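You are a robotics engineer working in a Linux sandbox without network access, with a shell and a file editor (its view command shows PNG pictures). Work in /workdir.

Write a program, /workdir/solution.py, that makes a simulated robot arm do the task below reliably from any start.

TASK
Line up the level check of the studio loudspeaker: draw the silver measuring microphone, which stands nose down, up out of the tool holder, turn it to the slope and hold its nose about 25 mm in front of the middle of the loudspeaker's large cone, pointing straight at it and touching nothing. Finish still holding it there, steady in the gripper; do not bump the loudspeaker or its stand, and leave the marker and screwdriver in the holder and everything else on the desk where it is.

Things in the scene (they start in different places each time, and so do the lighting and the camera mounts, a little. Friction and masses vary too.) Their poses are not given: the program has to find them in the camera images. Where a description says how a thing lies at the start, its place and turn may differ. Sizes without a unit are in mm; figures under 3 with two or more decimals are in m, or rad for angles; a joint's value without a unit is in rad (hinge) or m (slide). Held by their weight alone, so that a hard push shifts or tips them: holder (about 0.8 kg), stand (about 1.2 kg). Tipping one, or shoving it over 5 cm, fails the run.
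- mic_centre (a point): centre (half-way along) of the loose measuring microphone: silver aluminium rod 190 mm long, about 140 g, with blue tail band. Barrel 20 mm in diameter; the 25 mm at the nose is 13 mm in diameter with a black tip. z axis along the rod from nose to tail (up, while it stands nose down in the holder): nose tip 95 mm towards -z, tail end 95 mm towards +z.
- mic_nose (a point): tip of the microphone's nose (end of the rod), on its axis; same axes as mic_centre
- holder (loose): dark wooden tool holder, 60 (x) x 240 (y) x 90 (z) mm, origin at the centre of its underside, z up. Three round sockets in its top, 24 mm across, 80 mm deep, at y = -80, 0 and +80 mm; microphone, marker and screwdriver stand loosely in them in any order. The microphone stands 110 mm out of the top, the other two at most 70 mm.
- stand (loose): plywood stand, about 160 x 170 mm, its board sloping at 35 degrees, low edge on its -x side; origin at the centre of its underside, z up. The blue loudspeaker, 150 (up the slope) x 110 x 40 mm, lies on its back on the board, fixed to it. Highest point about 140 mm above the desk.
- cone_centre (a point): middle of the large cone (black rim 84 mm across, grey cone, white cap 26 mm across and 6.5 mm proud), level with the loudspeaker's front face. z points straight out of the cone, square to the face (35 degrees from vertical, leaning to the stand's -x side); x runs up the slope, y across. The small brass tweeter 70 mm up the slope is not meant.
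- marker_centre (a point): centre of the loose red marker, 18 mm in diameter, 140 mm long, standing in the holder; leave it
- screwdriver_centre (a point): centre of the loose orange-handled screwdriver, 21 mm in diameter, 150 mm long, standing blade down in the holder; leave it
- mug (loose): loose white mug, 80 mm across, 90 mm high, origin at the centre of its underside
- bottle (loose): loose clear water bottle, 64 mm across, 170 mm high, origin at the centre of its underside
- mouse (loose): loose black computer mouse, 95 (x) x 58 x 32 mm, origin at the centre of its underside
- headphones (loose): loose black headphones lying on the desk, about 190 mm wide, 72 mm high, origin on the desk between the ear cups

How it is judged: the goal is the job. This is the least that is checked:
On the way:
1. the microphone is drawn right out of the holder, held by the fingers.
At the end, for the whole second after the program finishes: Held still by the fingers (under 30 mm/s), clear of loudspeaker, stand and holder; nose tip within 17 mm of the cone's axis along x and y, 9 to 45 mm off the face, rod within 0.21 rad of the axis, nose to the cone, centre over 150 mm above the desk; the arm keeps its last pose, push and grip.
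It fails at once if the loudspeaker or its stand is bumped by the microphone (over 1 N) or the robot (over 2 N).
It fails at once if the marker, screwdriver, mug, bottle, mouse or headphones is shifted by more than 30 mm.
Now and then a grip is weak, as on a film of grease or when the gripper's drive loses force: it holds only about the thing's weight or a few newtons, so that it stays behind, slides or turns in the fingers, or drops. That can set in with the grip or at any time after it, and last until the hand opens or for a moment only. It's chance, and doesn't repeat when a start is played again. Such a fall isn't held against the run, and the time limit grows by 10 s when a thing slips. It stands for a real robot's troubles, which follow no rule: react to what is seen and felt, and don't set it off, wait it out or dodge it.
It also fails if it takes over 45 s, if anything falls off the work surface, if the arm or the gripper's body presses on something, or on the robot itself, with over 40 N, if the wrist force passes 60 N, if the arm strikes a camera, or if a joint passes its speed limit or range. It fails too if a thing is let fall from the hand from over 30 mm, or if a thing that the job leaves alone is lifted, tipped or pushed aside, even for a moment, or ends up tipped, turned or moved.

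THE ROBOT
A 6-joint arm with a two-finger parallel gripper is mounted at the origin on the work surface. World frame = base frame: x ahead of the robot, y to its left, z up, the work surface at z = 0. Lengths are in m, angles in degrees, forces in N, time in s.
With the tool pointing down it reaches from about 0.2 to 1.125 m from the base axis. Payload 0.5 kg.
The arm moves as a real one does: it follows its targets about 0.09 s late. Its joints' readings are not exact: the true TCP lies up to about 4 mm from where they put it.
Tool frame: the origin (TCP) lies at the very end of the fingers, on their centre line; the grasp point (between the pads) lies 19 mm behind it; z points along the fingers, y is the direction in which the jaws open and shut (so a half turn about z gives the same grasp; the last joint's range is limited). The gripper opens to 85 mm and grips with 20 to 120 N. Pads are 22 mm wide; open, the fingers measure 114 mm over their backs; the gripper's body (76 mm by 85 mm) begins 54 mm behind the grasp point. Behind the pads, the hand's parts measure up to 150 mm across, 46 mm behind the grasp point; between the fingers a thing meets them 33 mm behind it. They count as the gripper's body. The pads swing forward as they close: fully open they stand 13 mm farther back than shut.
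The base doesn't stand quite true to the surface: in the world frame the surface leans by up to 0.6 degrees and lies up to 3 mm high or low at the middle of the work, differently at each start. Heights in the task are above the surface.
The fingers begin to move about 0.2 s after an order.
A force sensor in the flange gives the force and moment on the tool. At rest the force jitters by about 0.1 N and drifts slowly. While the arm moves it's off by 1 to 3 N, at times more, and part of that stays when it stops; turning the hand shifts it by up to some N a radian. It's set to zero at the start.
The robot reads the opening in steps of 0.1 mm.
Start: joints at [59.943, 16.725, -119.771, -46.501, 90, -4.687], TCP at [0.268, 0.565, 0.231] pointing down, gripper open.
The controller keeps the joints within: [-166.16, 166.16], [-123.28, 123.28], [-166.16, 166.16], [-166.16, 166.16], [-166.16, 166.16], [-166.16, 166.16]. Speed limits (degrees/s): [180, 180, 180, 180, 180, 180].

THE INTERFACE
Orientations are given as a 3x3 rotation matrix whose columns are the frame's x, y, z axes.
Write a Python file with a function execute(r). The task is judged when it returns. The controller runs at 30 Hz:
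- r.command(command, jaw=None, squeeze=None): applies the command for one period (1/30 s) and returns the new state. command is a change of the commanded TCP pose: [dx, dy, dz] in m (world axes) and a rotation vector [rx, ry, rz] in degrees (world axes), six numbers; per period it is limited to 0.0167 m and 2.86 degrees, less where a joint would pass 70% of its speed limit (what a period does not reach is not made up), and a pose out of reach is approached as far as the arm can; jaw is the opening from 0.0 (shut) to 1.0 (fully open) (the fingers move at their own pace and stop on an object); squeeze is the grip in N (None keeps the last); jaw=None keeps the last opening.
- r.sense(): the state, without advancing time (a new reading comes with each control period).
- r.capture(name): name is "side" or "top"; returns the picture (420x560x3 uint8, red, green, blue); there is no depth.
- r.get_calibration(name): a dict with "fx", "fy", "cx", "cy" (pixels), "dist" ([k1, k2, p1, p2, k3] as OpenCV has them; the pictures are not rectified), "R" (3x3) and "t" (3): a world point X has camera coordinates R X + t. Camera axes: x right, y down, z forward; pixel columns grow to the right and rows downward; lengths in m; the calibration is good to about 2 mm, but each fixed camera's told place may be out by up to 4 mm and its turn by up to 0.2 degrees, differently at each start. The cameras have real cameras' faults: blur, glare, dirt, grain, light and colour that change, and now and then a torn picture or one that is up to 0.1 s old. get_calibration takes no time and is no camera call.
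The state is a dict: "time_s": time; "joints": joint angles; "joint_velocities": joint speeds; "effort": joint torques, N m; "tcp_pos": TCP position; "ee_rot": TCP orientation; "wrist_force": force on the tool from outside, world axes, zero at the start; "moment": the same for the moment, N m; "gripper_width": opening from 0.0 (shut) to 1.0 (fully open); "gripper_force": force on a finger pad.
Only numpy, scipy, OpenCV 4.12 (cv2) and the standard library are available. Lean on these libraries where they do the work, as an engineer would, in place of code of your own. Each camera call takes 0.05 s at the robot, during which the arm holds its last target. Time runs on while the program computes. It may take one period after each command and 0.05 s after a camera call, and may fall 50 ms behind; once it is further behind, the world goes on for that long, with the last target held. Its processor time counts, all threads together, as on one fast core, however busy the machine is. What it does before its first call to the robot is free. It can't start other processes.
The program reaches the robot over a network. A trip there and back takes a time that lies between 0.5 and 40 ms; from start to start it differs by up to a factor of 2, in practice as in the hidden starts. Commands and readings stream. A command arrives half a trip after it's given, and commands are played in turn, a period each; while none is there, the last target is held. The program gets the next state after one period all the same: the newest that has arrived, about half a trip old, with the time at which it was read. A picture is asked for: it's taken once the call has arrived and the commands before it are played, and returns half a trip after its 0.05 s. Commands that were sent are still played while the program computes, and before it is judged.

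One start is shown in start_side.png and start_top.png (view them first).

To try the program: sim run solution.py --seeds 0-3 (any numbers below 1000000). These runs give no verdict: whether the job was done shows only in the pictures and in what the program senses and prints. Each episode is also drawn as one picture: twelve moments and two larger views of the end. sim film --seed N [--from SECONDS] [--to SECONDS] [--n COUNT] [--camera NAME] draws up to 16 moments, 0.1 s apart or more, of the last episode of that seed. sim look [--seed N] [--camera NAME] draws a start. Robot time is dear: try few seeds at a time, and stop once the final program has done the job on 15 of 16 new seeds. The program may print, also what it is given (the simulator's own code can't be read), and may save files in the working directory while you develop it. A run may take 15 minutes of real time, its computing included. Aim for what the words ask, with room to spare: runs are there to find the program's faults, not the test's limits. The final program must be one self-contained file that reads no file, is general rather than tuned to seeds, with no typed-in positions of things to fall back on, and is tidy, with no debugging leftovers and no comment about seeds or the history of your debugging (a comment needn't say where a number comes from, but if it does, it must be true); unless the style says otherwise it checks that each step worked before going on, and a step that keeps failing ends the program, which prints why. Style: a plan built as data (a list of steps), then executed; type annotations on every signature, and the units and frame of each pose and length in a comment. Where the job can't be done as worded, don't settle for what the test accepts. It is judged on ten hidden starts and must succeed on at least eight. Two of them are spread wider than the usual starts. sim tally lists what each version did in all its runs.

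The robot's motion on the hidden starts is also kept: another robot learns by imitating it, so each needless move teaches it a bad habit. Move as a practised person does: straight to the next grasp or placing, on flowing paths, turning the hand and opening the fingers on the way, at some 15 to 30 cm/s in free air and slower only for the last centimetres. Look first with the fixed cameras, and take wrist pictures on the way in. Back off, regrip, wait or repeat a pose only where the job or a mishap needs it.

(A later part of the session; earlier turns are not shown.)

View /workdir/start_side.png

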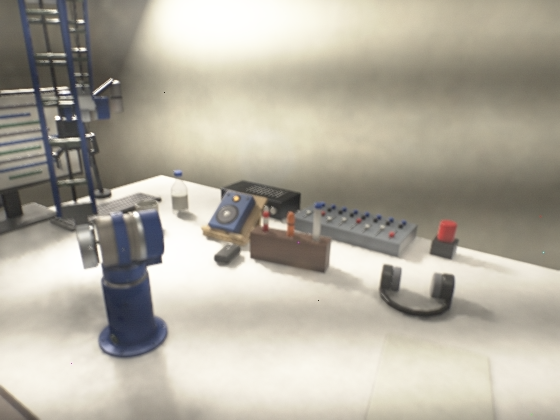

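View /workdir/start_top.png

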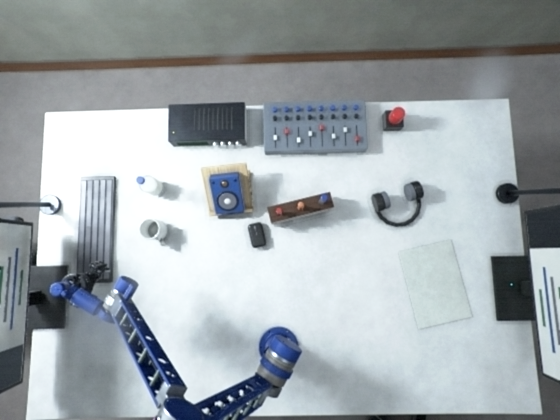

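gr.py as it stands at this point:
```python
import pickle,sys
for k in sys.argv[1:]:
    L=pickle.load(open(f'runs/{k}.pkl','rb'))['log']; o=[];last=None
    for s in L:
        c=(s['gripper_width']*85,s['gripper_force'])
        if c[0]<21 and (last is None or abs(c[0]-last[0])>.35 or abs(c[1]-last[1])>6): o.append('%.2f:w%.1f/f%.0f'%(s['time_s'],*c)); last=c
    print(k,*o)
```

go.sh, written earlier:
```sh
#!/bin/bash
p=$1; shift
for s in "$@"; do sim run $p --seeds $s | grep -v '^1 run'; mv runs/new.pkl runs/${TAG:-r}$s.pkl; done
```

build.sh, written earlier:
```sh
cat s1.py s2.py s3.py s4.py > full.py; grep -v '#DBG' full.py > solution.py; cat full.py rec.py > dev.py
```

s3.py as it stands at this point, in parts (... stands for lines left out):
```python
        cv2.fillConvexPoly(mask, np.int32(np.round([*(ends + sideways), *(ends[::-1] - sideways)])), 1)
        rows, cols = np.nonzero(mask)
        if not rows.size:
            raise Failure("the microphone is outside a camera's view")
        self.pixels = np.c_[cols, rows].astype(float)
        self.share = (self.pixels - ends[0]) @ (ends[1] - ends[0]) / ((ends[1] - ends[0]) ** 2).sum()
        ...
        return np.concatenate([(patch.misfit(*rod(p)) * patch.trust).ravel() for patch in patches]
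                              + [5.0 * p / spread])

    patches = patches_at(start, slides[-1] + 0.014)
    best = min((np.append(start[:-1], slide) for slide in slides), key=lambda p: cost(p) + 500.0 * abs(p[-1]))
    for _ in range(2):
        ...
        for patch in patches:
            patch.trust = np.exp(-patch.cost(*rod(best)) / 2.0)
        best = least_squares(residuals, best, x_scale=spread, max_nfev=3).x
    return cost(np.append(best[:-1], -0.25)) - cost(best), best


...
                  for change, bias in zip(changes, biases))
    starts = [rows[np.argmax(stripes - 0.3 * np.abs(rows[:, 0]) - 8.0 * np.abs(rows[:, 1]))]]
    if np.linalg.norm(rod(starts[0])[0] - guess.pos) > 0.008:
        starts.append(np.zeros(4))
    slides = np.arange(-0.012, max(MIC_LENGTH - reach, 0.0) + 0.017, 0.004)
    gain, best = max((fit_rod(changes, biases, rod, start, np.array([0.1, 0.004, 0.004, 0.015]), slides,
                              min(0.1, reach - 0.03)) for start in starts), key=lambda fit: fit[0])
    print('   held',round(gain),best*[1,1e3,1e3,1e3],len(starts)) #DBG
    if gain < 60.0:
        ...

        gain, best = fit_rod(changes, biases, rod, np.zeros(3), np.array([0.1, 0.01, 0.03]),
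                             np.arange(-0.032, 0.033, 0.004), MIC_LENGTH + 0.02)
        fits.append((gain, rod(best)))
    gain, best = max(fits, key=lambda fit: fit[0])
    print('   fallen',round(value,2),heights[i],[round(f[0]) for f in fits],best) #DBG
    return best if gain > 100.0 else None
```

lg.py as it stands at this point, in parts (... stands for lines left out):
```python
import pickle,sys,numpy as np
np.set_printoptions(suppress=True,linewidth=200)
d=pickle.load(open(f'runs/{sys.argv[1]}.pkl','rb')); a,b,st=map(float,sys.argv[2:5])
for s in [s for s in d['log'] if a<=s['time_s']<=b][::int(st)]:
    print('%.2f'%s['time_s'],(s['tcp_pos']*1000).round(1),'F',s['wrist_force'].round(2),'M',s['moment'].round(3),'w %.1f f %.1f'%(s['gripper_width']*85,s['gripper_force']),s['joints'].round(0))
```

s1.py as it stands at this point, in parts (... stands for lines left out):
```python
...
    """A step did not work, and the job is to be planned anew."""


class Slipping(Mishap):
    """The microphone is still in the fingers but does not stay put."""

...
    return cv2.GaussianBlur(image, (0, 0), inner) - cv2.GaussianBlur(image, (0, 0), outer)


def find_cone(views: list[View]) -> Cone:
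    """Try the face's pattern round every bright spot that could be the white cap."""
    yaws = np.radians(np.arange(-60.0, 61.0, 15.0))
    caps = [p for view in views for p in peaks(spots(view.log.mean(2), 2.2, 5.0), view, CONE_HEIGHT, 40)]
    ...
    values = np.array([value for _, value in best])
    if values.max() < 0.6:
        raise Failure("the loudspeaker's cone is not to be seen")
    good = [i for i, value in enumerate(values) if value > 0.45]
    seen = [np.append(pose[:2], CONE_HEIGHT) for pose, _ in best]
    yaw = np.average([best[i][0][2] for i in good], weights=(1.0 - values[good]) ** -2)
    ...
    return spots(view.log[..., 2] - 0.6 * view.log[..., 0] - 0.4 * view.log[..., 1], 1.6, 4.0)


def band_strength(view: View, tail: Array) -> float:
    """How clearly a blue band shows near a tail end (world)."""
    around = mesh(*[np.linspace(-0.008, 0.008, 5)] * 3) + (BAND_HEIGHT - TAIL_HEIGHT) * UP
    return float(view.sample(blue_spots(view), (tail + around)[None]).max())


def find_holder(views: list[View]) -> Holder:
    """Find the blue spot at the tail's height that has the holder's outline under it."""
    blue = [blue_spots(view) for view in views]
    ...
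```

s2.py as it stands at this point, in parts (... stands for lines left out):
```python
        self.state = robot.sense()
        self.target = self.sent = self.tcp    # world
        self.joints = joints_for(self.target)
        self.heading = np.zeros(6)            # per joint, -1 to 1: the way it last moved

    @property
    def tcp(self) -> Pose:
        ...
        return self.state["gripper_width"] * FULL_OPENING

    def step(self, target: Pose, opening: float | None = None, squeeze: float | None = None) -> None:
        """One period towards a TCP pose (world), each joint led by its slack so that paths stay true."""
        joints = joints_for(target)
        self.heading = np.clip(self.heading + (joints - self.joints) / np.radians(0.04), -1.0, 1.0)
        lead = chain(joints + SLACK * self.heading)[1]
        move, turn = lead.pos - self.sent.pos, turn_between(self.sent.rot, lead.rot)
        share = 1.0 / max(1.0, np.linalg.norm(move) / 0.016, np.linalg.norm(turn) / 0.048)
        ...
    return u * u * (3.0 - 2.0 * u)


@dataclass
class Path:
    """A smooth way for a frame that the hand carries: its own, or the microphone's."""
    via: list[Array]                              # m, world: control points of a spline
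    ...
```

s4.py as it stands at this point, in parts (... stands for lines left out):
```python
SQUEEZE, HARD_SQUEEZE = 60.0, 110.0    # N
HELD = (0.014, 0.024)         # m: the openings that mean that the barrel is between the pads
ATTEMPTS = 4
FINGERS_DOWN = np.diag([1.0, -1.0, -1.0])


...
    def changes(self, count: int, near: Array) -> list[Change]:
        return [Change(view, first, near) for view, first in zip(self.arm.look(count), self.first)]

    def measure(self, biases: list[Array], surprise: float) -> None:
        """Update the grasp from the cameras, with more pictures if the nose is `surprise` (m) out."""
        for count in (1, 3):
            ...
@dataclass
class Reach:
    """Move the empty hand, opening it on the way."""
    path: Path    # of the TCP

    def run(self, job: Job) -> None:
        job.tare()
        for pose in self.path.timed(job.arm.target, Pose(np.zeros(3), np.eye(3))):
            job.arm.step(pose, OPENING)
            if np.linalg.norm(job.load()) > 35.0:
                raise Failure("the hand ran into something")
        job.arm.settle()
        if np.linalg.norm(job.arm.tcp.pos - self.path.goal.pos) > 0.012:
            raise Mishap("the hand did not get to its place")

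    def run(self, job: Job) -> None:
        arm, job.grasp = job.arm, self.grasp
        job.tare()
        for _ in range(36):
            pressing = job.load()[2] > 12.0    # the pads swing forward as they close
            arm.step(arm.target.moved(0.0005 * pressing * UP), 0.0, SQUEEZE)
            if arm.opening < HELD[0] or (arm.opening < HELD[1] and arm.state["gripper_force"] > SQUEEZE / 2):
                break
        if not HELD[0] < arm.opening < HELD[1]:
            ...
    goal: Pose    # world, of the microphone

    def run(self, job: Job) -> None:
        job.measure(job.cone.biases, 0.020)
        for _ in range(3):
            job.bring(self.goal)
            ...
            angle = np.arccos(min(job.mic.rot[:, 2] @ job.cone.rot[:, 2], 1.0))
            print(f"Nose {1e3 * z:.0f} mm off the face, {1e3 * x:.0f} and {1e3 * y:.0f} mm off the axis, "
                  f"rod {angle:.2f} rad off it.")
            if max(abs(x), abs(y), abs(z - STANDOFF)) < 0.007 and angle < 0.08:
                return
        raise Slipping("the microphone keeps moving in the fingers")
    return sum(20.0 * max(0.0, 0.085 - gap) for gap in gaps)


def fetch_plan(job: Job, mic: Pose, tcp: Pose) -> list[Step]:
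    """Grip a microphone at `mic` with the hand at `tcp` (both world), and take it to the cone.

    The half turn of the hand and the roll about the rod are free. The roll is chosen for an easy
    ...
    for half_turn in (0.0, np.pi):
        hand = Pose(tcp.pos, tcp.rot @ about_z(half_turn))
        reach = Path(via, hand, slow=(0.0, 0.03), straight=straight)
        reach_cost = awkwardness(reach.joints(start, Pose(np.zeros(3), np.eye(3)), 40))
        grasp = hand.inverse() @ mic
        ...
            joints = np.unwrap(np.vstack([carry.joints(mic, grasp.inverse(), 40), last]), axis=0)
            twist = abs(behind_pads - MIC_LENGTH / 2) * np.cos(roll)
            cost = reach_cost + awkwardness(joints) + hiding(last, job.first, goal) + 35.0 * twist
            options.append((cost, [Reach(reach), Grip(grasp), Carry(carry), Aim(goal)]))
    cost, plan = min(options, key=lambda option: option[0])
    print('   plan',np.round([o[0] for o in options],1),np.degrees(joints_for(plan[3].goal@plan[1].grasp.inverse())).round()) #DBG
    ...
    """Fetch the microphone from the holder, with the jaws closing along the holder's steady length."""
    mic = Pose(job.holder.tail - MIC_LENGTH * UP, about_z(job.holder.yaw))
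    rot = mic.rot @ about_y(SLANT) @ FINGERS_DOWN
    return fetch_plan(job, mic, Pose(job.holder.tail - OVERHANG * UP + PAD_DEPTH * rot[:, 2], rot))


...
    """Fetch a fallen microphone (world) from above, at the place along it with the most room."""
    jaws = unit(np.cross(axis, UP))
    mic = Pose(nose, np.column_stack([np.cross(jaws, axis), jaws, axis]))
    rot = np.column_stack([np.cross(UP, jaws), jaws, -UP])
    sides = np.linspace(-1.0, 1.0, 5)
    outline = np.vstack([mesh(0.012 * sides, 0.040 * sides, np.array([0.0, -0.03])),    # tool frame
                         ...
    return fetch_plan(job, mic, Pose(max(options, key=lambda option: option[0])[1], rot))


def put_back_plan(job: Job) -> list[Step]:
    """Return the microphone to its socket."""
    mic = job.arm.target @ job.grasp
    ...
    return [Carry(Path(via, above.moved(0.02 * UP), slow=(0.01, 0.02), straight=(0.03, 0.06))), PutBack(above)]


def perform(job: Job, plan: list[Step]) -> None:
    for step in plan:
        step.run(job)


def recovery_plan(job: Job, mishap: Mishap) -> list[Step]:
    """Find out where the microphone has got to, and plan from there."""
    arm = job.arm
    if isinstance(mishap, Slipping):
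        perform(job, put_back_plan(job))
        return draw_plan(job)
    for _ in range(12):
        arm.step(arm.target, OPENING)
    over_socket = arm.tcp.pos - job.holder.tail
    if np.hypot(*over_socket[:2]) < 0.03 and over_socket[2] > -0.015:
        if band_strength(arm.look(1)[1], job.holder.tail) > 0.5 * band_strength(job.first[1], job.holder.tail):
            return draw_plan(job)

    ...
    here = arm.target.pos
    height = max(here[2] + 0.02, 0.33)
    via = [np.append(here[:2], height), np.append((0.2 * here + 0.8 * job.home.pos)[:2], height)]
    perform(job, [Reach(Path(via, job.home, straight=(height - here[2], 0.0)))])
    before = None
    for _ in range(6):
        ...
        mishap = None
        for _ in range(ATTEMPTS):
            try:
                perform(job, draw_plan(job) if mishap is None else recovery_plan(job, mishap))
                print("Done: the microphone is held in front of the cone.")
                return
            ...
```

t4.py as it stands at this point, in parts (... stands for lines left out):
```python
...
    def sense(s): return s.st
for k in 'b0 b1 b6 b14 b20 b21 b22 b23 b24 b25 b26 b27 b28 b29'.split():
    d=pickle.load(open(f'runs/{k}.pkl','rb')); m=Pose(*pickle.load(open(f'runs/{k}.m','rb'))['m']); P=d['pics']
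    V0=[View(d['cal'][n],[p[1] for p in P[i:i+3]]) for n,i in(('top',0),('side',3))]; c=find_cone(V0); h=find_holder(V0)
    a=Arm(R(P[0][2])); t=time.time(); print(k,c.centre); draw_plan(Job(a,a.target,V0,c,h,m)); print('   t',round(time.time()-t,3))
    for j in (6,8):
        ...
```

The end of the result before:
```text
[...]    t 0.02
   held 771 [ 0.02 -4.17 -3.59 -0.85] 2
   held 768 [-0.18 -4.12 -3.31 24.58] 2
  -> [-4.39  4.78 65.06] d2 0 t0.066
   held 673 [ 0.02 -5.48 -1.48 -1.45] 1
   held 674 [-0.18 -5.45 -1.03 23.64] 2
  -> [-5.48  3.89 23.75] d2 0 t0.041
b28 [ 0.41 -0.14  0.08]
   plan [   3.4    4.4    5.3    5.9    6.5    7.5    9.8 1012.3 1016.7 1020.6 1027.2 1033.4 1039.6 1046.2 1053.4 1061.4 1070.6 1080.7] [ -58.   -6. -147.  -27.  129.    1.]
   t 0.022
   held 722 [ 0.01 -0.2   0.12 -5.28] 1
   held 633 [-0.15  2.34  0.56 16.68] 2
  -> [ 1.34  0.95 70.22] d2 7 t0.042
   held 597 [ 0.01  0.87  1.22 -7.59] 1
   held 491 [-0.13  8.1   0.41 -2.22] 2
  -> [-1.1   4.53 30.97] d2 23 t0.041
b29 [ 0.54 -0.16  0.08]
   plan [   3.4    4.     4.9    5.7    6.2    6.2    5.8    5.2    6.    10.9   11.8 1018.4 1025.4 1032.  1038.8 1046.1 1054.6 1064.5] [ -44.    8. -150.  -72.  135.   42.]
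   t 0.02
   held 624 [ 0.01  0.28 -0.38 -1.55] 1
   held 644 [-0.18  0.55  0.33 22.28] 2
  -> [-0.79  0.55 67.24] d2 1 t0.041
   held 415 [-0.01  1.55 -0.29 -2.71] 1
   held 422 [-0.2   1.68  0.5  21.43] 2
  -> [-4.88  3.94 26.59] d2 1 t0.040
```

```bash
cd /workdir; python3 - <<'E'
s=open('s3.py').read()
old=s[s.index("    patches = patches_at(start, slides"):s.index("    return cost(np.append(best")]
s=s.replace(old,'''    best = start
    for _ in range(2):
        patches = patches_at(np.append(best[:-1], 0.0), slides[-1] + 0.014)
        best = min((np.append(best[:-1], slide) for slide in slides), key=lambda p: cost(p) + 500.0 * abs(p[-1]))
        patches = patches_at(best, 0.018)
        for patch in patches:
            patch.trust = np.exp(-patch.cost(*rod(best)) / 2.0)
        best = least_squares(residuals, best, x_scale=spread, max_nfev=3).x
''')
open('s3.py','w').write(s)
E
sh build.sh; python3 t4.py | grep -e '->' | awk '{print $(NF-1),$NF}' | tr '\n' ';'; TAG=c ./go.sh dev.py 24 26 28 30 | grep -v -e printed;  sim tally | tail -2
```

```text
0 t0.050;1 t0.047;5 t0.080;3 t0.078;0 t0.045;1 t0.078;1 t0.077;6 t0.076;1 t0.077;2 t0.077;2 t0.083;1 t0.081;1 t0.045;1 t0.075;1 t0.046;1 t0.048;1 t0.079;1 t0.077;23 t0.047;1 t0.045;33 t0.082;38 t0.082;1 t0.074;0 t0.048;8 t0.049;21 t0.047;3 t0.048;1 t0.045;seed 24: ran (12.07 s, 0.38 s of it while the program computed)
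  peaks (forces smoothed over 0.04 s; joint_speed as a share of its limit): {'wrist_N': 2.16, 'joint_speed': 0.25}
       plan [   5.8    6.3    6.9    7.1    6.9    6.3    5.6    4.8    3.8 2093.5
     2084.3 2075.6 2067.5 2059.9 2052.6 2045.4 2037.8 1029. ] [  39.   17. -128.  -49.   46.  -26.]
       held 759 [ 0.034  -5.0653 -8.6721 -0.6251] 2
       held 719 [-0.0224 -1.2677 -2.2313  0.3106] 1
    Nose 24 mm off the face, -1 and -2 mm off the axis, rod 0.03 rad off it.
    Done: the microphone is held in front of the cone.
seed 24 drawn, picture: /workdir/pics/film_37_24.png
seed 26: ran (10.87 s, 0.46 s of it while the program computed)
  peaks (forces smoothed over 0.04 s; joint_speed as a share of its limit): {'wrist_N': 3.02, 'joint_speed': 0.27}
       plan [   4.     4.6    5.3    6.     6.4    6.4    6.     5.3    6.8 2017.4
     2018.  2018.9 2025.7 2032.2 2038.6 2045.7 2053.9 2063.9] [ -44.    9. -154.  -82.  134.   50.]
       held 787 [ 0.0032  2.5044 -4.9502 -7.6583] 2
       held 601 [-0.0248  0.719   2.4426  3.0177] 1
       held 647 [-0.0167  1.1457  1.9169  1.1036] 2
    Nose 23 mm off the face, 3 and 2 mm off the axis, rod 0.01 rad off it.
    Done: the microphone is held in front of the cone.
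seed 26 drawn, picture: /workdir/pics/film_38_26.png
seed 28: ran (10.14 s, 0.31 s of it while the program computed)
  peaks (forces smoothed over 0.04 s; joint_speed as a share of its limit): {'wrist_N': 3.08, 'joint_speed': 0.38}
       plan [   3.4    4.4    5.3    5.9    6.5    7.5    9.8 1012.3 1016.7 1020.6
     1027.2 1033.4 1039.6 1046.2 1053.4 1061.4 1070.6 1080.7] [ -58.   -6. -147.  -27.  129.    1.]
       held 670 [ 0.0005 -0.754  -0.8524 -4.692 ] 1
       held 586 [ 0.0074  2.1564  1.8081 -1.5039] 1
    Nose 26 mm off the face, -3 and 2 mm off the axis, rod 0.00 rad off it.
    Done: the microphone is held in front of the cone.
seed 28 drawn, picture: /workdir/pics/film_39_28.png
seed 30: ran (10.44 s, 0.35 s of it while the program computed)
  peaks (forces smoothed over 0.04 s; joint_speed as a share of its limit): {'wrist_N': 2.98, 'joint_speed': 0.42}
       plan [   3.6    4.2    5.     5.7    6.2    6.3    5.7    5.     4.3 2025.6
     2026.2 2027.  2030.6 2037.5 2044.4 2051.6 2060.1 2069.9] [ -45.   13. -146.  -79.  134.   50.]
       held 638 [ 0.0344  0.8698 -3.5168 -7.2003] 2
       held 552 [-0.0435  0.3388 -1.2526  3.6308] 1
    Nose 21 mm off the face, 4 and 5 mm off the axis, rod 0.05 rad off it.
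    Done: the microphone is held in front of the cone.
seed 30 drawn, picture: /workdir/pics/film_40_30.png
version 5, dev.py: 4 runs, on seeds 24,26,28,30; peak wrist force 3 N, highest fall 0 mm, largest shift of a thing to be left alone 1 mm
The program as it stands hasn't run.
```

```bash
cd /workdir; python3 - <<'E'
s=open('s3.py').read()
s=s.replace('''        starts.append(np.zeros(4))
''','''        starts.append(np.zeros(4))
    if abs(starts[0][0]) > 0.06:
        starts += [np.array([starts[0][0] + more, 0.0, 0.0, 0.0]) for more in (-0.08, 0.08)]
''')
open('s3.py','w').write(s)
E
sh build.sh; python3 t4.py | grep -e '->' | awk '{print $(NF-1),$NF}' | tr '\n' ';'; echo
cat > inj.py <<'E'

_cmd=_Rec.command; _st={'g':None,'n':0}
def _command(s,c,jaw=None,squeeze=None):
    st=s.r.sense()
    if _st['g'] is None and st['gripper_force']>20: _st['g']=st['time_s']
    if MODE=='open' and _st['g'] is not None and st['time_s']>_st['g']+AT and _st['n']<=LEN:
        _st['n']+=1; jaw=0.27 if _st['n']<=LEN else 0.0
    return _cmd(s,c,jaw,squeeze)
_Rec.command=_command
if MODE=='back':
    _aim=Aim.run
    def _run(s,job):
        _aim(s,job)
        if not _st['n']: _st['n']=1; raise Slipping('injected')
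    Aim.run=_run
E
cat > inj.sh <<'E'
(cat dev.py; echo "MODE='$1';AT=$2;LEN=$3"; cat inj.py) > devi.py; shift 3; TAG=i ./go.sh devi.py "$@" | grep -v -e printed -e '   plan' -e '^  *[0-9 .]*\]'
E
sh inj.sh open 0.2 12 31; sh inj.sh back 0 0 32; sh inj.sh open 2.0 10 33
```

```text
0 t0.048;1 t0.045;5 t0.073;3 t0.133;0 t0.047;1 t0.078;1 t0.073;2 t0.074;1 t0.074;14 t0.075;2 t0.082;1 t0.077;1 t0.042;1 t0.127;1 t0.042;1 t0.044;1 t0.134;1 t0.126;23 t0.041;1 t0.040;33 t0.074;33 t0.134;1 t0.069;0 t0.040;3 t0.042;2 t0.043;3 t0.045;34 t0.042;
seed 31: ran (25.13 s, 0.91 s of it while the program computed)
  peaks (forces smoothed over 0.04 s; joint_speed as a share of its limit): {'wrist_N': 8.91, 'joint_speed': 0.28}
    At 6.7 s: the microphone slipped out of the fingers.
       held 601 [ 0.0233 -0.1081 -2.4742 -3.7797] 1
       held 430 [ 0.0159 -2.3988  2.728  11.0665] 1
       held 431 [ 0.0179 -2.3028  3.0332 11.345 ] 1
    Nose 12 mm off the face, -4 and -2 mm off the axis, rod 0.01 rad off it.
       held 513 [ -0.0081  -0.1089  -0.1938 -12.2594] 1
       held 516 [ -0.0059   0.2337  -0.215  -11.9208] 1
    Nose 45 mm off the face, 7 and 9 mm off the axis, rod 0.01 rad off it.
       held 318 [ 0.0069  1.1165 -0.6036 11.4083] 1
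       held 372 [ 0.0068  1.1582 -0.3872  3.2324] 1
    Nose 15 mm off the face, -5 and -7 mm off the axis, rod 0.00 rad off it.
    At 17.5 s: the microphone keeps moving in the fingers.
       held 525 [-0.0212  1.9929 -1.9959 -3.6921] 4
       held 481 [ 0.      0.7701 -0.9347  1.2837] 4
    Stopped: the microphone does not go back into its socket.
seed 31 drawn, picture: /workdir/pics/film_41_31.png
seed 32: ran (17.4 s, 0.74 s of it while the program computed)
  peaks (forces smoothed over 0.04 s; joint_speed as a share of its limit): {'wrist_N': 20.31, 'joint_speed': 0.42}
       held 593 [-0.0001 -0.1974 -5.1334 -5.8776] 2
       held 603 [ 0.0061 -1.3355 -0.4181  3.9453] 1
    Nose 20 mm off the face, 2 and 5 mm off the axis, rod 0.01 rad off it.
    At 9.6 s: injected.
       held 504 [-0.0247 -6.3843  3.7568 -0.3696] 2
       held 506 [-0.0665  0.6403  8.2946 -4.1797] 4
       held 422 [ 0.0064  1.0315  2.2531 -0.6821] 4
    Stopped: the microphone does not go back into its socket.
seed 32 drawn, picture: /workdir/pics/film_42_32.png
seed 33: ran (12.87 s, 0.66 s of it while the program computed)
  peaks (forces smoothed over 0.04 s; joint_speed as a share of its limit): {'wrist_N': 3.25, 'joint_speed': 0.41}
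    At 7.4 s: the microphone slipped out of the fingers.
       fallen 0.77 [0.01 0.01] [718, 728] (array([0.4727, 0.1395, 0.0093]), array([-0.2156, -0.9765,  0.    ]))
       fallen 0.78 [0.01 0.01] [728, 748] (array([0.4727, 0.1397, 0.0093]), array([-0.2153, -0.9765,  0.    ]))
    Stopped: the microphone fell where it cannot be taken without bumping the stand or the holder.
seed 33 drawn, picture: /workdir/pics/film_43_33.png
```

```bash
cd /workdir; cat > v4.py <<'E'
import pickle,sys
from full import *
d=pickle.load(open(f'runs/{sys.argv[1]}.pkl','rb')); T=[]; last=None
for j,(n,p,st,i) in enumerate(d['pics']):
    if j>=6 and (n,i)!=last:
        v=View(d['cal'][n],[p]); u=v.project(st['tcp_pos']+[0.04,0,-.09]).astype(int)
        im=cv2.resize(cv2.getRectSubPix(p,(80,90),tuple(map(float,u)))[...,::-1],None,fx=4,fy=4,interpolation=cv2.INTER_CUBIC)
        cv2.putText(im,'%d %.1f'%(j,st['time_s']),(5,20),0,.6,(0,0,255),2); T.append(im)
    last=(n,i)
T+=[T[0]*0]*(-len(T)%6)
cv2.imwrite(sys.argv[2],np.vstack([np.hstack(T[i:i+6]) for i in range(0,len(T),6)]))
E
python3 v4.py i31 z.png; python3 v4.py i32 z1.png; python3 lg.py i31 13.5 17.6 3 | cut -c1-120; python3 lg.py i32 14.5 18 3| cut -c1-120
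```

View /workdir/z.png

View /workdir/z1.png

View /workdir/pics/film_43_33.png

```text
13.53 [378.9 274.5 245.3] F [-1.54  1.47 -3.35] M [ 0.579  0.433 -0.048] w 18.4 f 58.2 [  48.    8. -135.  -39.   46.  -
13.62 [385.1 273.4 236.1] F [-1.34  1.65 -3.3 ] M [ 0.589  0.394 -0.034] w 18.4 f 58.2 [  47.    9. -135.  -40.   46.  -
13.72 [390.3 272.1 228.2] F [-0.36  1.45 -4.46] M [0.638 0.383 0.006] w 18.4 f 58.2 [  47.   10. -135.  -42.   46.  -18.
13.82 [392.4 271.  224.3] F [-0.81  1.58 -3.51] M [ 0.615  0.397 -0.016] w 18.4 f 58.2 [  46.   11. -135.  -43.   46.  -
13.93 [392.7 271.  224.2] F [-1.42  1.58 -3.17] M [ 0.613  0.373 -0.031] w 18.4 f 58.2 [  46.   11. -135.  -43.   46.  -
14.80 [392.7 271.  224.2] F [-1.49  1.98 -3.47] M [ 0.627  0.384 -0.032] w 18.4 f 58.2 [  46.   11. -135.  -43.   46.  -
14.90 [392.5 271.1 226.3] F [-1.28  1.09 -4.17] M [ 0.604  0.37  -0.014] w 18.4 f 58.2 [  46.   11. -135.  -43.   46.  -
15.00 [390.9 274.7 233.1] F [-1.22  2.05 -3.12] M [ 0.629  0.415 -0.041] w 18.4 f 58.2 [  47.   10. -135.  -41.   46.  -
15.10 [389.8 278.5 240.4] F [-1.06  1.41 -2.99] M [ 0.625  0.39  -0.025] w 18.4 f 58.2 [  47.    9. -134.  -38.   46.  -
15.20 [389.5 280.4 244.2] F [-1.07  2.02 -3.39] M [ 0.606  0.367 -0.013] w 18.4 f 58.2 [  47.    9. -133.  -38.   46.  -
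16.08 [389.7 283.  246.3] F [-1.29  1.22 -3.54] M [ 0.618  0.392 -0.033] w 18.4 f 58.2 [  48.    9. -133.  -37.   46.  -
16.18 [389.7 283.  246.5] F [-1.43  1.25 -3.61] M [ 0.618  0.409 -0.024] w 18.4 f 58.2 [  48.    9. -133.  -37.   46.  -
16.28 [390.2 282.4 245.2] F [-1.29  1.98 -2.3 ] M [ 0.617  0.371 -0.009] w 18.4 f 58.2 [  47.    9. -133.  -38.   46.  -
16.38 [390.9 278.2 238.3] F [-2.15  2.3  -3.42] M [ 0.606  0.399 -0.047] w 18.4 f 58.2 [  47.   10. -134.  -39.   46.  -
16.48 [391.8 273.3 229.4] F [-1.14  1.19 -3.5 ] M [ 0.626  0.409 -0.023] w 18.4 f 58.2 [  47.   11. -135.  -42.   46.  -
16.58 [392.4 269.9 223.4] F [-0.74  1.46 -3.82] M [ 0.627  0.407 -0.03 ] w 18.4 f 58.2 [  46.   11. -136.  -43.   46.  -
16.68 [392.7 268.6 221.1] F [-1.07  0.84 -3.37] M [ 0.603  0.409 -0.031] w 18.4 f 58.2 [  46.   11. -136.  -43.   46.  -
17.57 [392.9 266.1 218.1] F [-2.08  1.62 -3.34] M [ 0.629  0.401 -0.046] w 18.4 f 58.2 [  46.   12. -136.  -43.   46.  -
14.57 [ 557.7 -102.2  266.3] F [-0.72  1.46 -0.29] M [-0.022 -0.38   0.026] w 18.9 f 40.6 [ -14.   16. -109.   -8.   86.
14.67 [ 558.5 -102.3  266.9] F [-0.94  1.4  -0.34] M [-0.051 -0.4    0.043] w 18.9 f 40.6 [ -14.   16. -109.   -8.   86.
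14.77 [ 560.5 -104.3  268.9] F [-0.9   1.84 -0.66] M [-0.028 -0.392  0.022] w 18.9 f 40.6 [ -14.   16. -108.   -8.   86.
14.87 [ 561.9 -108.4  270.6] F [-1.38  1.76 -0.2 ] M [-0.063 -0.404  0.028] w 18.9 f 40.6 [ -14.   16. -108.   -7.   86.
14.97 [ 561.4 -109.8  270.1] F [-0.85  1.58 -0.37] M [-0.045 -0.388  0.021] w 18.9 f 40.6 [ -15.   16. -108.   -7.   86.
15.07 [ 561.2 -110.6  269.9] F [-0.65  1.87 -0.27] M [-0.036 -0.405  0.057] w 18.9 f 40.6 [ -15.   16. -108.   -7.   86.
15.17 [ 559.9 -111.   266.4] F [-0.69  1.86  0.1 ] M [-0.049 -0.416  0.018] w 18.9 f 40.6 [ -15.   16. -108.   -7.   86.
15.27 [ 558.5 -111.2  261.8] F [-0.85  1.89  0.24] M [-0.054 -0.384  0.028] w 18.9 f 40.6 [ -15.   16. -109.   -8.   86.
15.37 [ 557.7 -111.3  257.9] F [-0.61  1.5   0.05] M [-0.046 -0.4    0.028] w 18.9 f 40.6 [ -15.   16. -109.   -8.   86.
15.47 [ 557.2 -111.4  254.4] F [-0.65  1.35 -0.18] M [-0.039 -0.412  0.033] w 18.9 f 40.6 [ -15.   17. -109.   -9.   86.
15.57 [ 556.9 -111.4  251.2] F [-0.86  1.56 -0.52] M [-0.051 -0.395  0.009] w 18.9 f 40.6 [ -15.   17. -109.   -9.   86.
15.67 [ 556.7 -111.3  248.1] F [-0.45  1.42 -0.54] M [-0.064 -0.396  0.028] w 18.9 f 40.6 [ -15.   17. -110.  -10.   86.
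15.77 [ 556.6 -111.3  245. ] F [-0.77  1.81  0.47] M [-0.04  -0.401  0.028] w 18.9 f 40.6 [ -15.   17. -110.  -10.   86.
15.87 [ 556.6 -111.3  242. ] F [-1.26  1.45  0.33] M [-0.043 -0.41   0.023] w 18.9 f 40.6 [ -15.   17. -110.  -10.   86.
15.97 [ 556.9 -111.4  239.5] F [-0.18  2.03  5.56] M [0.065 0.003 0.023] w 18.9 f 41.1 [ -15.   17. -110.  -11.   86.   
16.07 [ 558.2 -111.7  238.3] F [-2.55  2.4  14.52] M [ 0.456  1.164 -0.067] w 17.7 f 107.2 [ -15.   18. -110.  -11.   86
```

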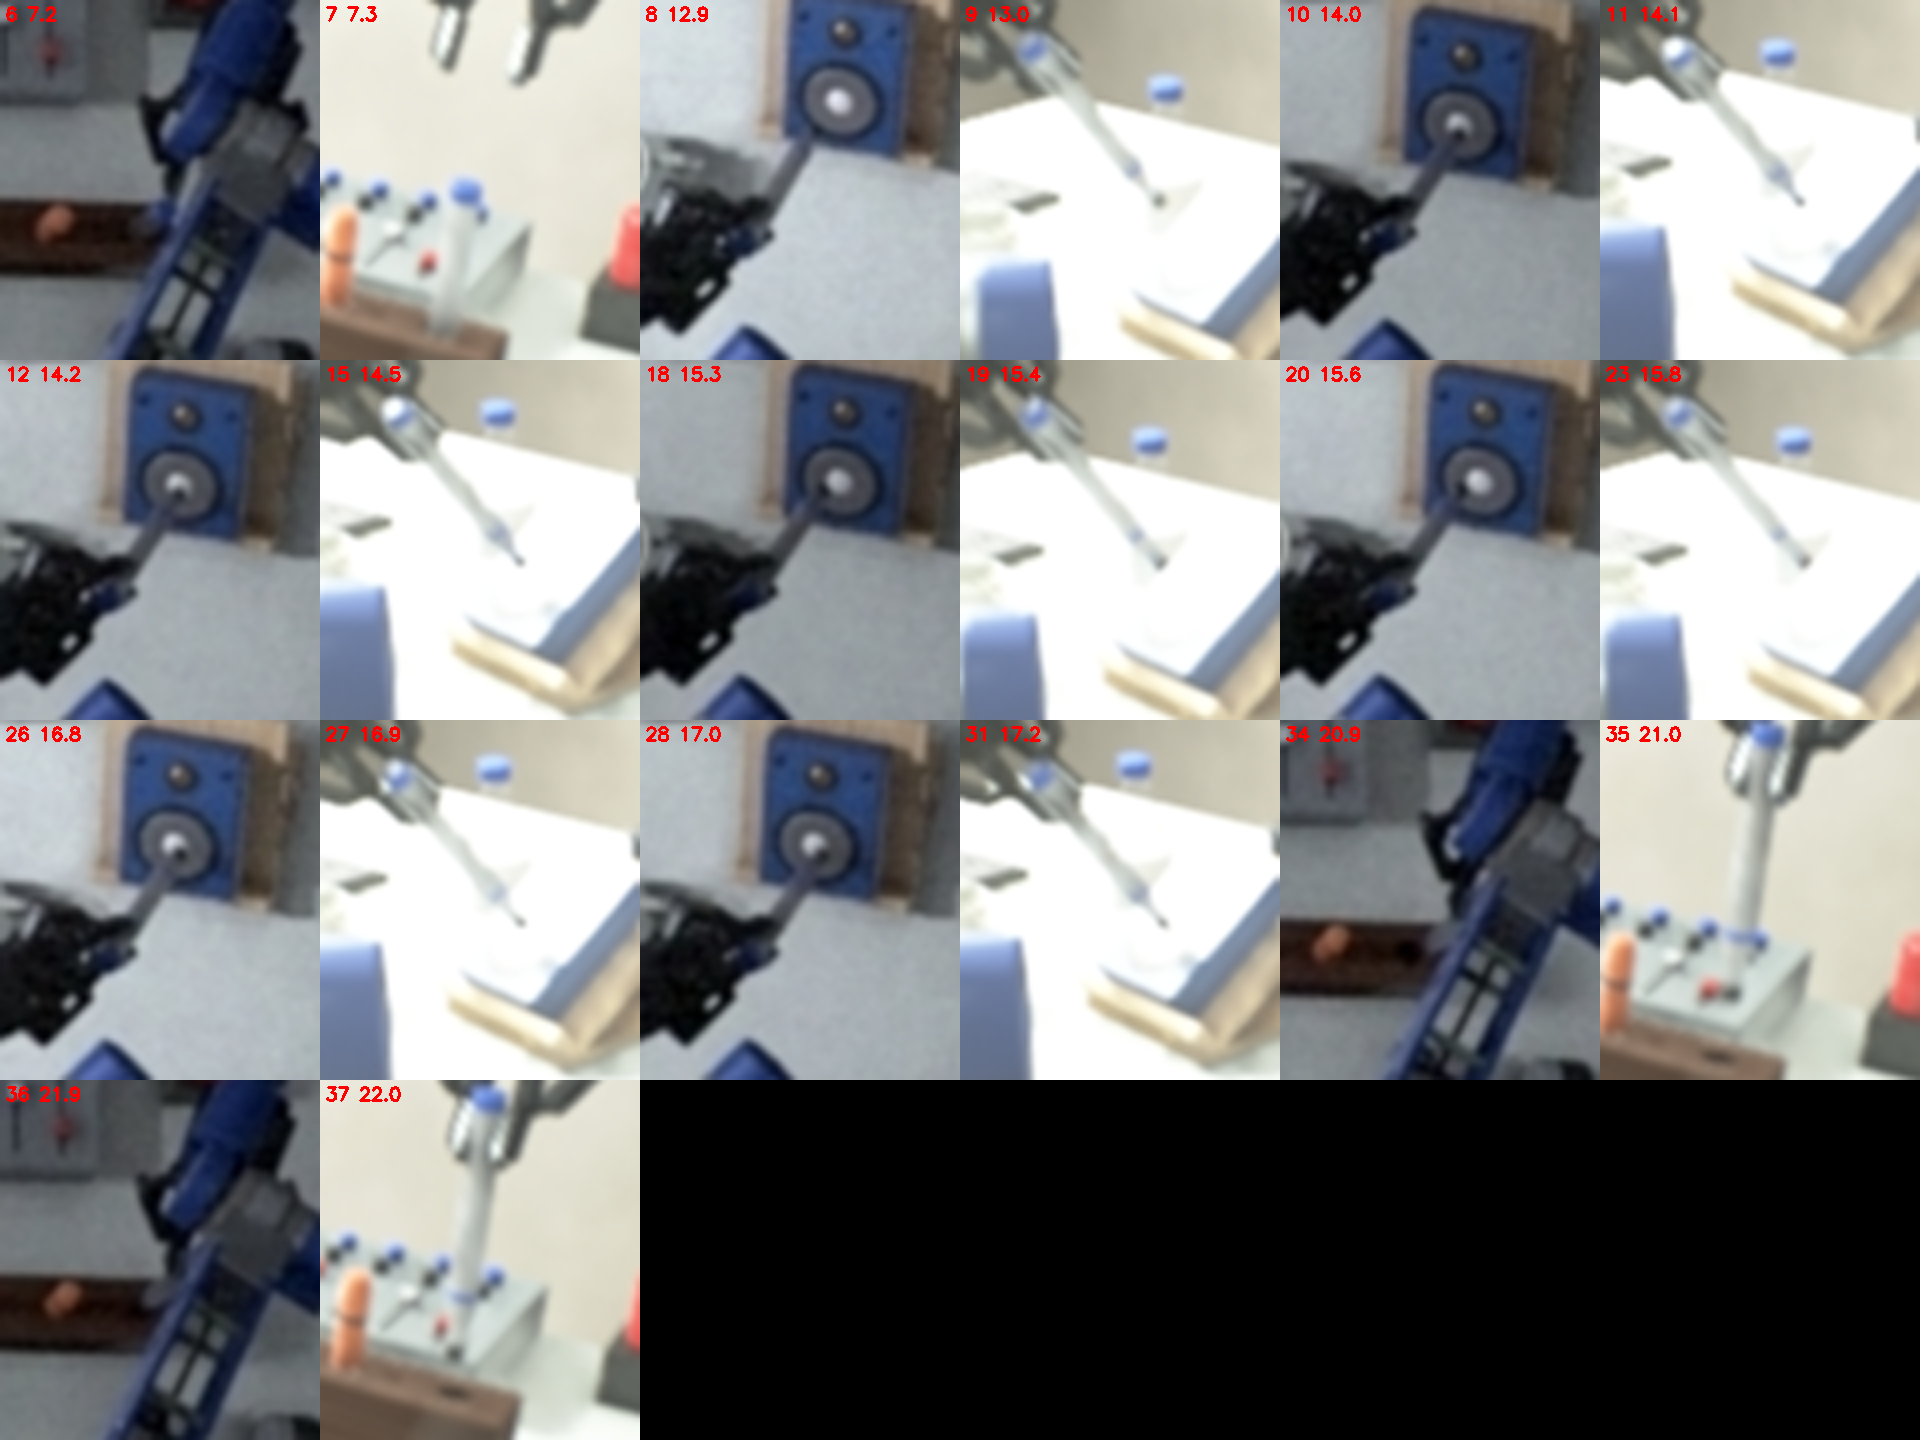

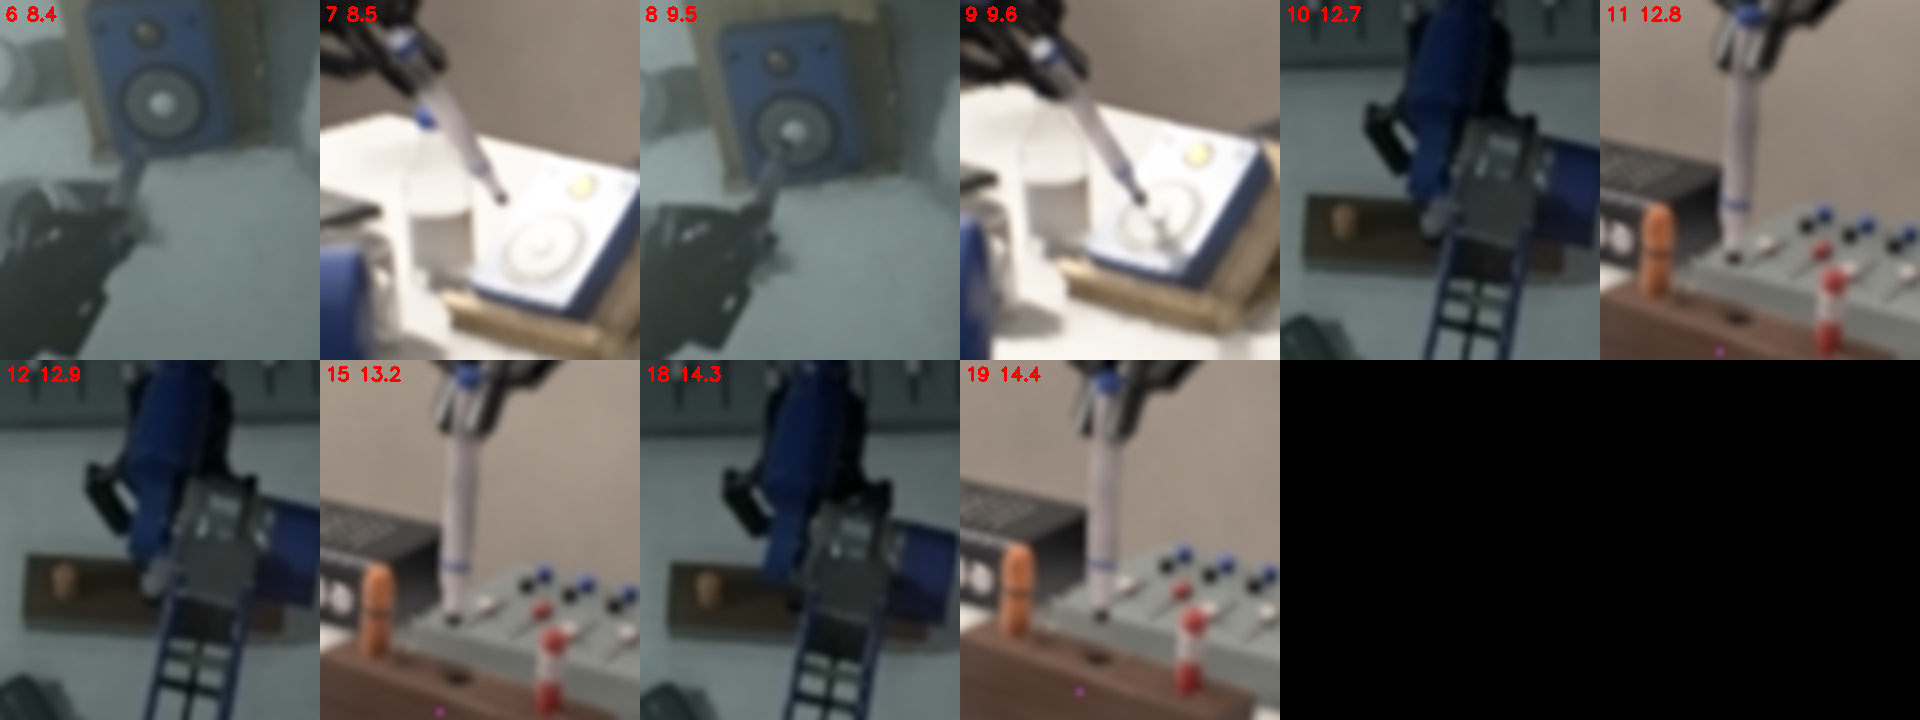

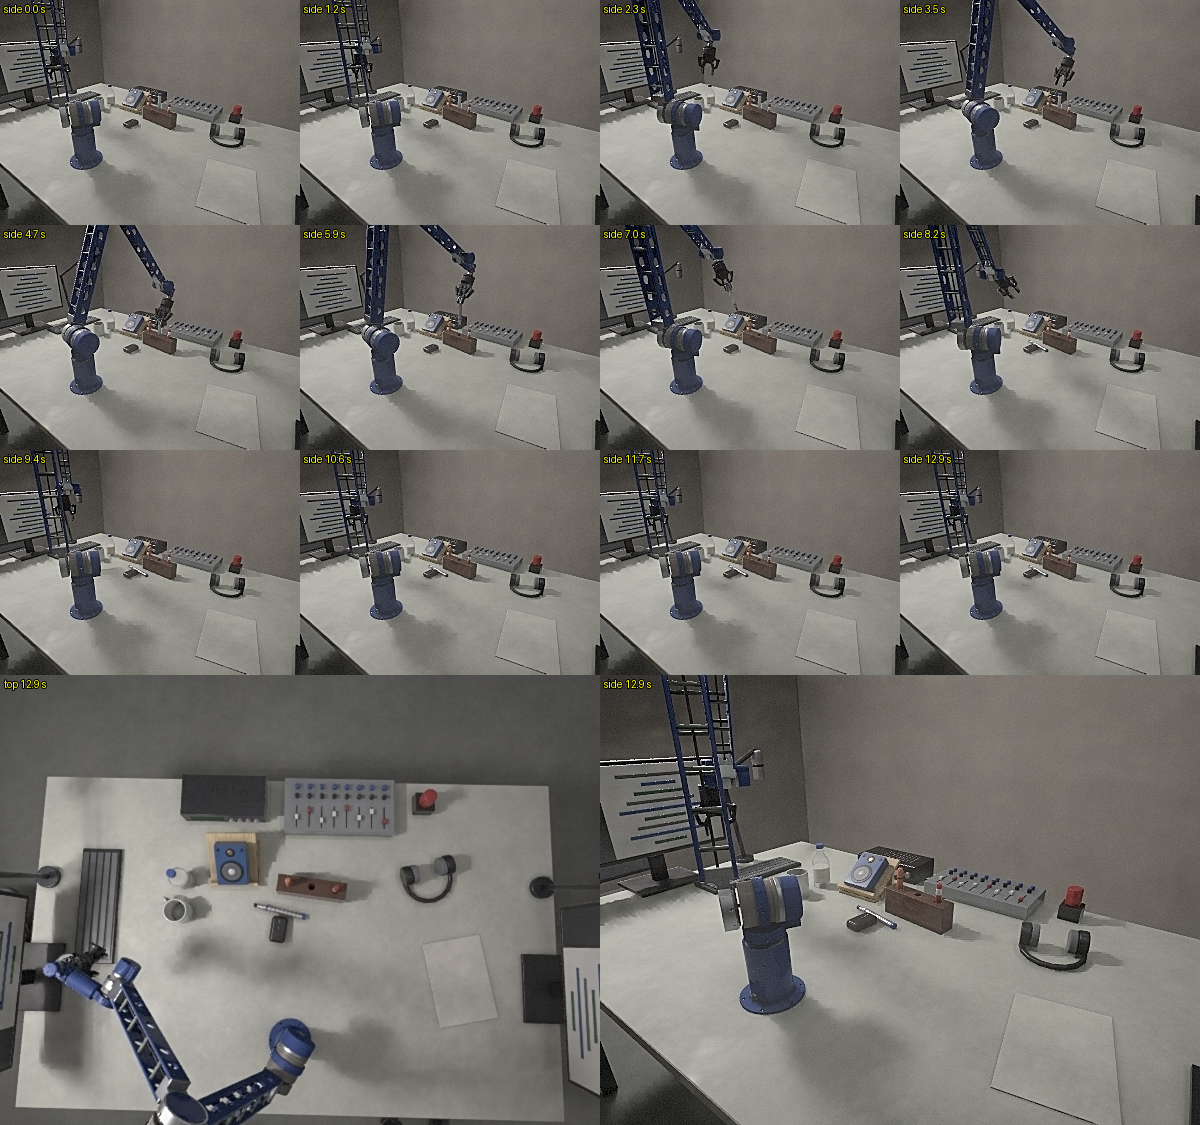

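```bash
cd /workdir; python3 gr.py i31 i32 i33 c24 c26 c28 c30; python3 - <<'E'
def sub(f,*pairs):
    s=open(f).read()
    for a,b in pairs:
        if isinstance(a,tuple): i=s.index(a[0]); a=s[i:s.index(a[1],i)]
        assert a in s,a
        s=s.replace(a,b)
    open(f,'w').write(s)
sub('s1.py',(('class Slipping','@dataclass\nclass Pose'),''),
('''def find_cone(views: list[View]) -> Cone:
    """Try the face's pattern round every bright spot that could be the white cap."""''','''def find_cone(views: list[View], biases: list[Array]) -> Cone:
    """Try the face's pattern round every bright spot that could be the white cap.

    `biases` (m, world) are how far each camera misplaces another thing; they stand in for a
    camera in which glare hides the cone.
    """'''),
(("    good = [i for","\n\n\n# -----"),'''    clearest = values.argmax()
    good = values > 0.45
    seen = [np.append(pose[:2], CONE_HEIGHT) for pose, _ in best]
    seen = [point if ok else seen[clearest] - biases[clearest] + bias for point, ok, bias in zip(seen, good, biases)]
    yaw = np.average([pose[2] for pose, _ in best], weights=good * (1.0 - values) ** -2)
    centre = triangulate(views, seen, CONE_HEIGHT)
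    print('   cone',values.round(2),centre,round(yaw,3),(seen[1]-seen[0])[:2]*1e3,(biases[1]-biases[0])[:2]*1e3) #DBG
    return Cone(centre, about_z(yaw) @ FACE_TILT, [point - centre for point in seen])'''))
sub('s2.py',("        self.heading = np.zeros(6)            # per joint, -1 to 1: the way it last moved\n",""),
("        self.heading = np.clip(self.heading + (joints - self.joints) / np.radians(0.04), -1.0, 1.0)","        heading = np.clip((joints - self.joints) / np.radians(0.03), -1.0, 1.0)"),("SLACK * self.heading","SLACK * heading"),("each joint led","each moving joint led"))
sub('s3.py',("        fits.append((gain, rod(best)))\n    gain, best = max(fits, key=lambda fit: fit[0])\n","""        nose, fitted = rod(best)
        blue = sum(band_strength(change.view, nose + (MIC_LENGTH - 0.006) * fitted) for change in changes)
        fits.append((gain + 500.0 * blue, gain, (nose, fitted)))
    _, gain, best = max(fits, key=lambda fit: fit[0])
"""))
sub('s1.py',(('def band_strength','def find_holder'),'''def band_strength(view: View, band: Array) -> float:
    """How clearly the blue band shows near a world point."""
    around = mesh(*[np.linspace(-0.008, 0.008, 5)] * 3)
    return float(view.sample(blue_spots(view), (band + around)[None]).max())


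'''))
sub('s4.py',(("@dataclass\nclass PutBack","Step = "),""),(" | PutBack",""),(("def put_back_plan","def perform"),""),
(("    if isinstance(mishap, Slipping)","    for _ in range(12)"),""),("recovery_plan(job: Job, mishap: Mishap)","recovery_plan(job: Job)"),("recovery_plan(job, mishap)","recovery_plan(job)"),
("        if band_strength(arm.look(1)[1], job.holder.tail) > 0.5 * band_strength(job.first[1], job.holder.tail):","""        band = job.holder.tail + (BAND_HEIGHT - TAIL_HEIGHT) * UP
        if band_strength(arm.look(1)[1], band) > 0.5 * band_strength(job.first[1], band):"""),
(("    def measure(","@dataclass\nclass Reach"),'''    def measure(self, trust: float, surprise: float) -> None:
        """Update the grasp from the cameras.

        A change of the nose's place under `surprise` (m) is weighed with `trust` (0 to 1) against
        what was known. A greater one is a slip, if more pictures bear it out.
        """
        for count in (1, 3):
            changes = self.changes(count, self.mic.pos)
            known = self.mic
            seen = find_held_mic(changes, self.cone.biases, self.arm.tcp, known)
            if seen is not None and np.linalg.norm(seen.pos - known.pos) < surprise:
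                turn = Rotation.from_rotvec(trust * turn_between(known.rot, seen.rot)).as_matrix()
                seen = Pose(known.pos + trust * (seen.pos - known.pos), turn @ known.rot)
                break
        if seen is None:
            print("The cameras do not show the microphone clearly; going by the fingers alone.")
        else:
            self.grasp = self.arm.tcp.inverse() @ seen
        self.hold(self.arm.target)


'''),
('''        job.tare()
        for pose in self.path.timed(job.arm.target, Pose(np.zeros(3), np.eye(3))):
            job.arm.step(pose, OPENING)
            if np.linalg.norm(job.load()) > 35.0:
                raise Failure("the hand ran into something")
''','''        for i, pose in enumerate(self.path.timed(job.arm.target, SAME)):
            if i == 0 or np.linalg.norm(pose.pos - self.path.goal.pos) > 0.05:
                job.tare()    # the sensor's zero wanders on a long way
            job.arm.step(pose, self.opening)
            if np.linalg.norm(job.load()) > 14.0:
                raise Mishap("the hand ran into something")
'''),("    path: Path    # of the TCP\n","    path: Path        # of the TCP\n    opening: float    # m\n"),
("Pose(np.zeros(3), np.eye(3))","SAME"),("FINGERS_DOWN = np","SAME = Pose(np.zeros(3), np.eye(3))\nFINGERS_DOWN = np"),
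("Reach(reach)","Reach(reach, opening)"),("straight=(height - here[2], 0.0)))","straight=(height - here[2], 0.0)), OPENING)"),
("def fetch_plan(job: Job, mic: Pose, tcp: Pose)","def fetch_plan(job: Job, mic: Pose, tcp: Pose, opening: float)"),("(both world), and take","(both world), `opening` (m) wide, and take"),
("PAD_DEPTH * rot[:, 2], rot))","PAD_DEPTH * rot[:, 2], rot), OPENING)"),
(("        job.measure(job.cone.biases, 0.020)","            x, y, z"),'''        job.measure(1.0, 0.020)
        for _ in range(6):
            Carry(Path([], self.goal, slow=(1.0, 0.0))).run(job)
            job.measure(0.5, 0.014)
'''),('raise Slipping(','raise Failure('),("< 0.007 and angle","< 0.008 and angle"),
(("    rot = np.column_stack([np.cross(UP, jaws)","def perform"),'''    down = np.column_stack([np.cross(UP, jaws), jaws, -UP])
    sides = np.linspace(-1.0, 1.0, 5)
    fingers = mesh(0.012 * sides, 0.033 * sides, np.array([0.0, -0.03]))    # m, tool frame
    hand = np.vstack([fingers, mesh(0.018 * sides, 0.075 * sides, np.array([-0.058, -0.072])),
                      mesh(0.040 * sides, 0.043 * sides, np.array([-0.075, -0.15]))])
    top = job.first[0]
    options = []
    for along, lean in mesh(np.arange(0.080, 0.171, 0.010), np.radians([0.0, -20.0, 20.0])):
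        rot = down @ about_y(lean)
        centre = nose + along * axis
        pos = centre + min(0.012, centre[2] - 0.003 - 0.011 * abs(np.sin(lean))) * rot[:, 2]
        points = pos + hand @ rot.T
        room = min(job.cone.distance(points).min(), job.holder.distance(points).min())
        # Bare desk under the fingers is evenly bright.
        clutter = np.ptp(top.sample(top.log, points[None, :len(fingers)])[0].mean(1))
        if room > 0.002:
            merit = min(room, 0.02) - 0.04 * clutter - 0.1 * abs(along - 0.12) - 0.02 * abs(lean)
            options.append((merit, Pose(pos, rot)))
    if not options or job.cone.distance(nose + np.outer(np.linspace(0, MIC_LENGTH, 10), axis)).min() < 0.0:
        raise Failure("the microphone fell where it cannot be taken without bumping the stand or the holder")
    return fetch_plan(job, mic, max(options, key=lambda option: option[0])[1], 0.040)


'''),
("        job = Job(arm, arm.target, views, find_cone(views), find_holder(views), SAME)","        holder = find_holder(views)\n        job = Job(arm, arm.target, views, find_cone(views, holder.biases), holder, SAME)"),
)
E
sed -i 's/c=find_cone(V0); h=find_holder(V0)/h=find_holder(V0); c=find_cone(V0,h.biases)/' t4.py; sh build.sh; python3 t4.py | grep cone
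cat > t7.py <<'E'
import pickle,sys
from full import *
np.set_printoptions(legacy='1.25',suppress=True,precision=3,linewidth=200)
class R:
    def __init__(s,st): s.st=st
    def sense(s): return s.st
d=pickle.load(open(f'runs/{sys.argv[1]}.pkl','rb')); P=d['pics']; j=int(sys.argv[2])
W=lambda j:[View(d['cal'][n],[p[1] for p in P[i:i+3]]) for n,i in(('top',j),('side',j+3))]
V0=W(0); h=find_holder(V0); c=find_cone(V0,h.biases); a=Arm(R(P[j][2])); job=Job(a,a.target,V0,c,h,SAME); print(h)
f=find_fallen_mic([Change(v,f,c.centre) for v,f in zip(W(j),V0)],c.biases); print(pick_up_plan(job,*f)[0].path.goal)
E
python3 t7.py i33 6
```

```text
i31 5.77:w18.5/f58 6.67:w19.5/f0 6.70:w14.6/f0 6.73:w9.7/f0 6.77:w4.7/f0 6.80:w0.6/f0 6.83:w0.1/f0 7.00:w3.5/f0 7.03:w8.3/f0 7.07:w13.2/f0 7.10:w18.2/f0 8.90:w18.4/f58
i32 4.85:w18.6/f58 5.18:w18.7/f47 5.28:w18.9/f41 16.07:w17.7/f107
i33 4.74:w18.6/f54 7.04:w21.0/f0 7.38:w20.5/f0 7.41:w15.8/f0 7.44:w11.0/f0 7.47:w6.0/f0 7.51:w1.3/f0 7.54:w0.1/f0 7.71:w2.5/f0 7.74:w7.1/f0 7.78:w12.0/f0 7.81:w17.0/f0
c24 5.66:w18.6/f55
c26 3.98:w18.6/f58
c28 4.33:w18.6/f56
c30 4.27:w18.6/f55
   cone [0.86 0.9 ] [ 0.52 -0.12  0.08] 0.101 [-5.69 -2.5 ] [-1.16 -1.98]
   cone [0.89 0.7 ] [0.56 0.2  0.08] -0.068 [ -1.47 -14.44] [ 7.13 -6.73]
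   cone [0.91 0.9 ] [ 0.48 -0.11  0.09] -0.103 [13.66  9.71] [7.63 2.8 ]
   cone [0.86 0.81] [0.47 0.09 0.08] 0.115 [ 0.2  -2.98] [3.43 1.18]
   cone [0.85 0.82] [0.49 0.14 0.08] 0.246 [-0.52  1.87] [3.92 7.76]
   cone [0.89 0.56] [ 0.45 -0.09  0.08] -0.22 [-3.17  6.24] [-9.34 -6.91]
   cone [0.87 0.88] [0.57 0.14 0.08] 0.153 [-5.41 -2.55] [-3.58  2.6 ]
   cone [0.89 0.88] [ 0.53 -0.2   0.08] -0.151 [-1.07  3.88] [-6.58  0.09]
   cone [0.89 0.72] [0.59 0.26 0.08] -0.225 [ 6.67 -2.16] [-0.21 -6.86]
   cone [0.87 0.82] [ 0.44 -0.18  0.09] 0.145 [14.06  7.43] [12.26  5.07]
   cone [0.88 0.77] [ 0.52 -0.15  0.08] -0.162 [5.02 1.  ] [ 6.92 -2.3 ]
   cone [0.9  0.82] [0.61 0.27 0.08] -0.165 [6.15 7.62] [-3.34  5.74]
   cone [0.88 0.88] [ 0.41 -0.14  0.08] 0.219 [ 3.5  -0.14] [6.82 1.89]
   cone [0.9  0.86] [ 0.54 -0.16  0.08] -0.065 [-2.86 -3.12] [-7.88 -7.57]
   cone [0.88 0.72] [0.582 0.214 0.083] 0.012 [-3.88 -5.73] [-1.308 -3.742]
Holder(centre=array([ 0.533, -0.065, -0.   ]), yaw=-0.12168846515954639, socket=array([ 0.533, -0.065,  0.09 ]), tail=array([ 0.532, -0.065,  0.2  ]), biases=[array([-0.   ,  0.001,  0.   ]), array([-0.002, -0.003,  0.   ])])
   fallen 0.77 [0.01 0.01] [728, 885] (array([0.473, 0.14 , 0.009]), array([-0.216, -0.976,  0.   ]))
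Traceback (most recent call last):
  File "/workdir/t7.py", line 10, in <module>
    f=find_fallen_mic([Change(v,f,c.centre) for v,f in zip(W(j),V0)],c.biases); print(pick_up_plan(job,*f)[0].path.goal)
                                                                                      ~~~~~~~~~~~~^^^^^^^^
  File "/workdir/full.py", line 910, in pick_up_plan
    raise Failure("the microphone fell where it cannot be taken without bumping the stand or the holder")
full.Failure: the microphone fell where it cannot be taken without bumping the stand or the holder
```

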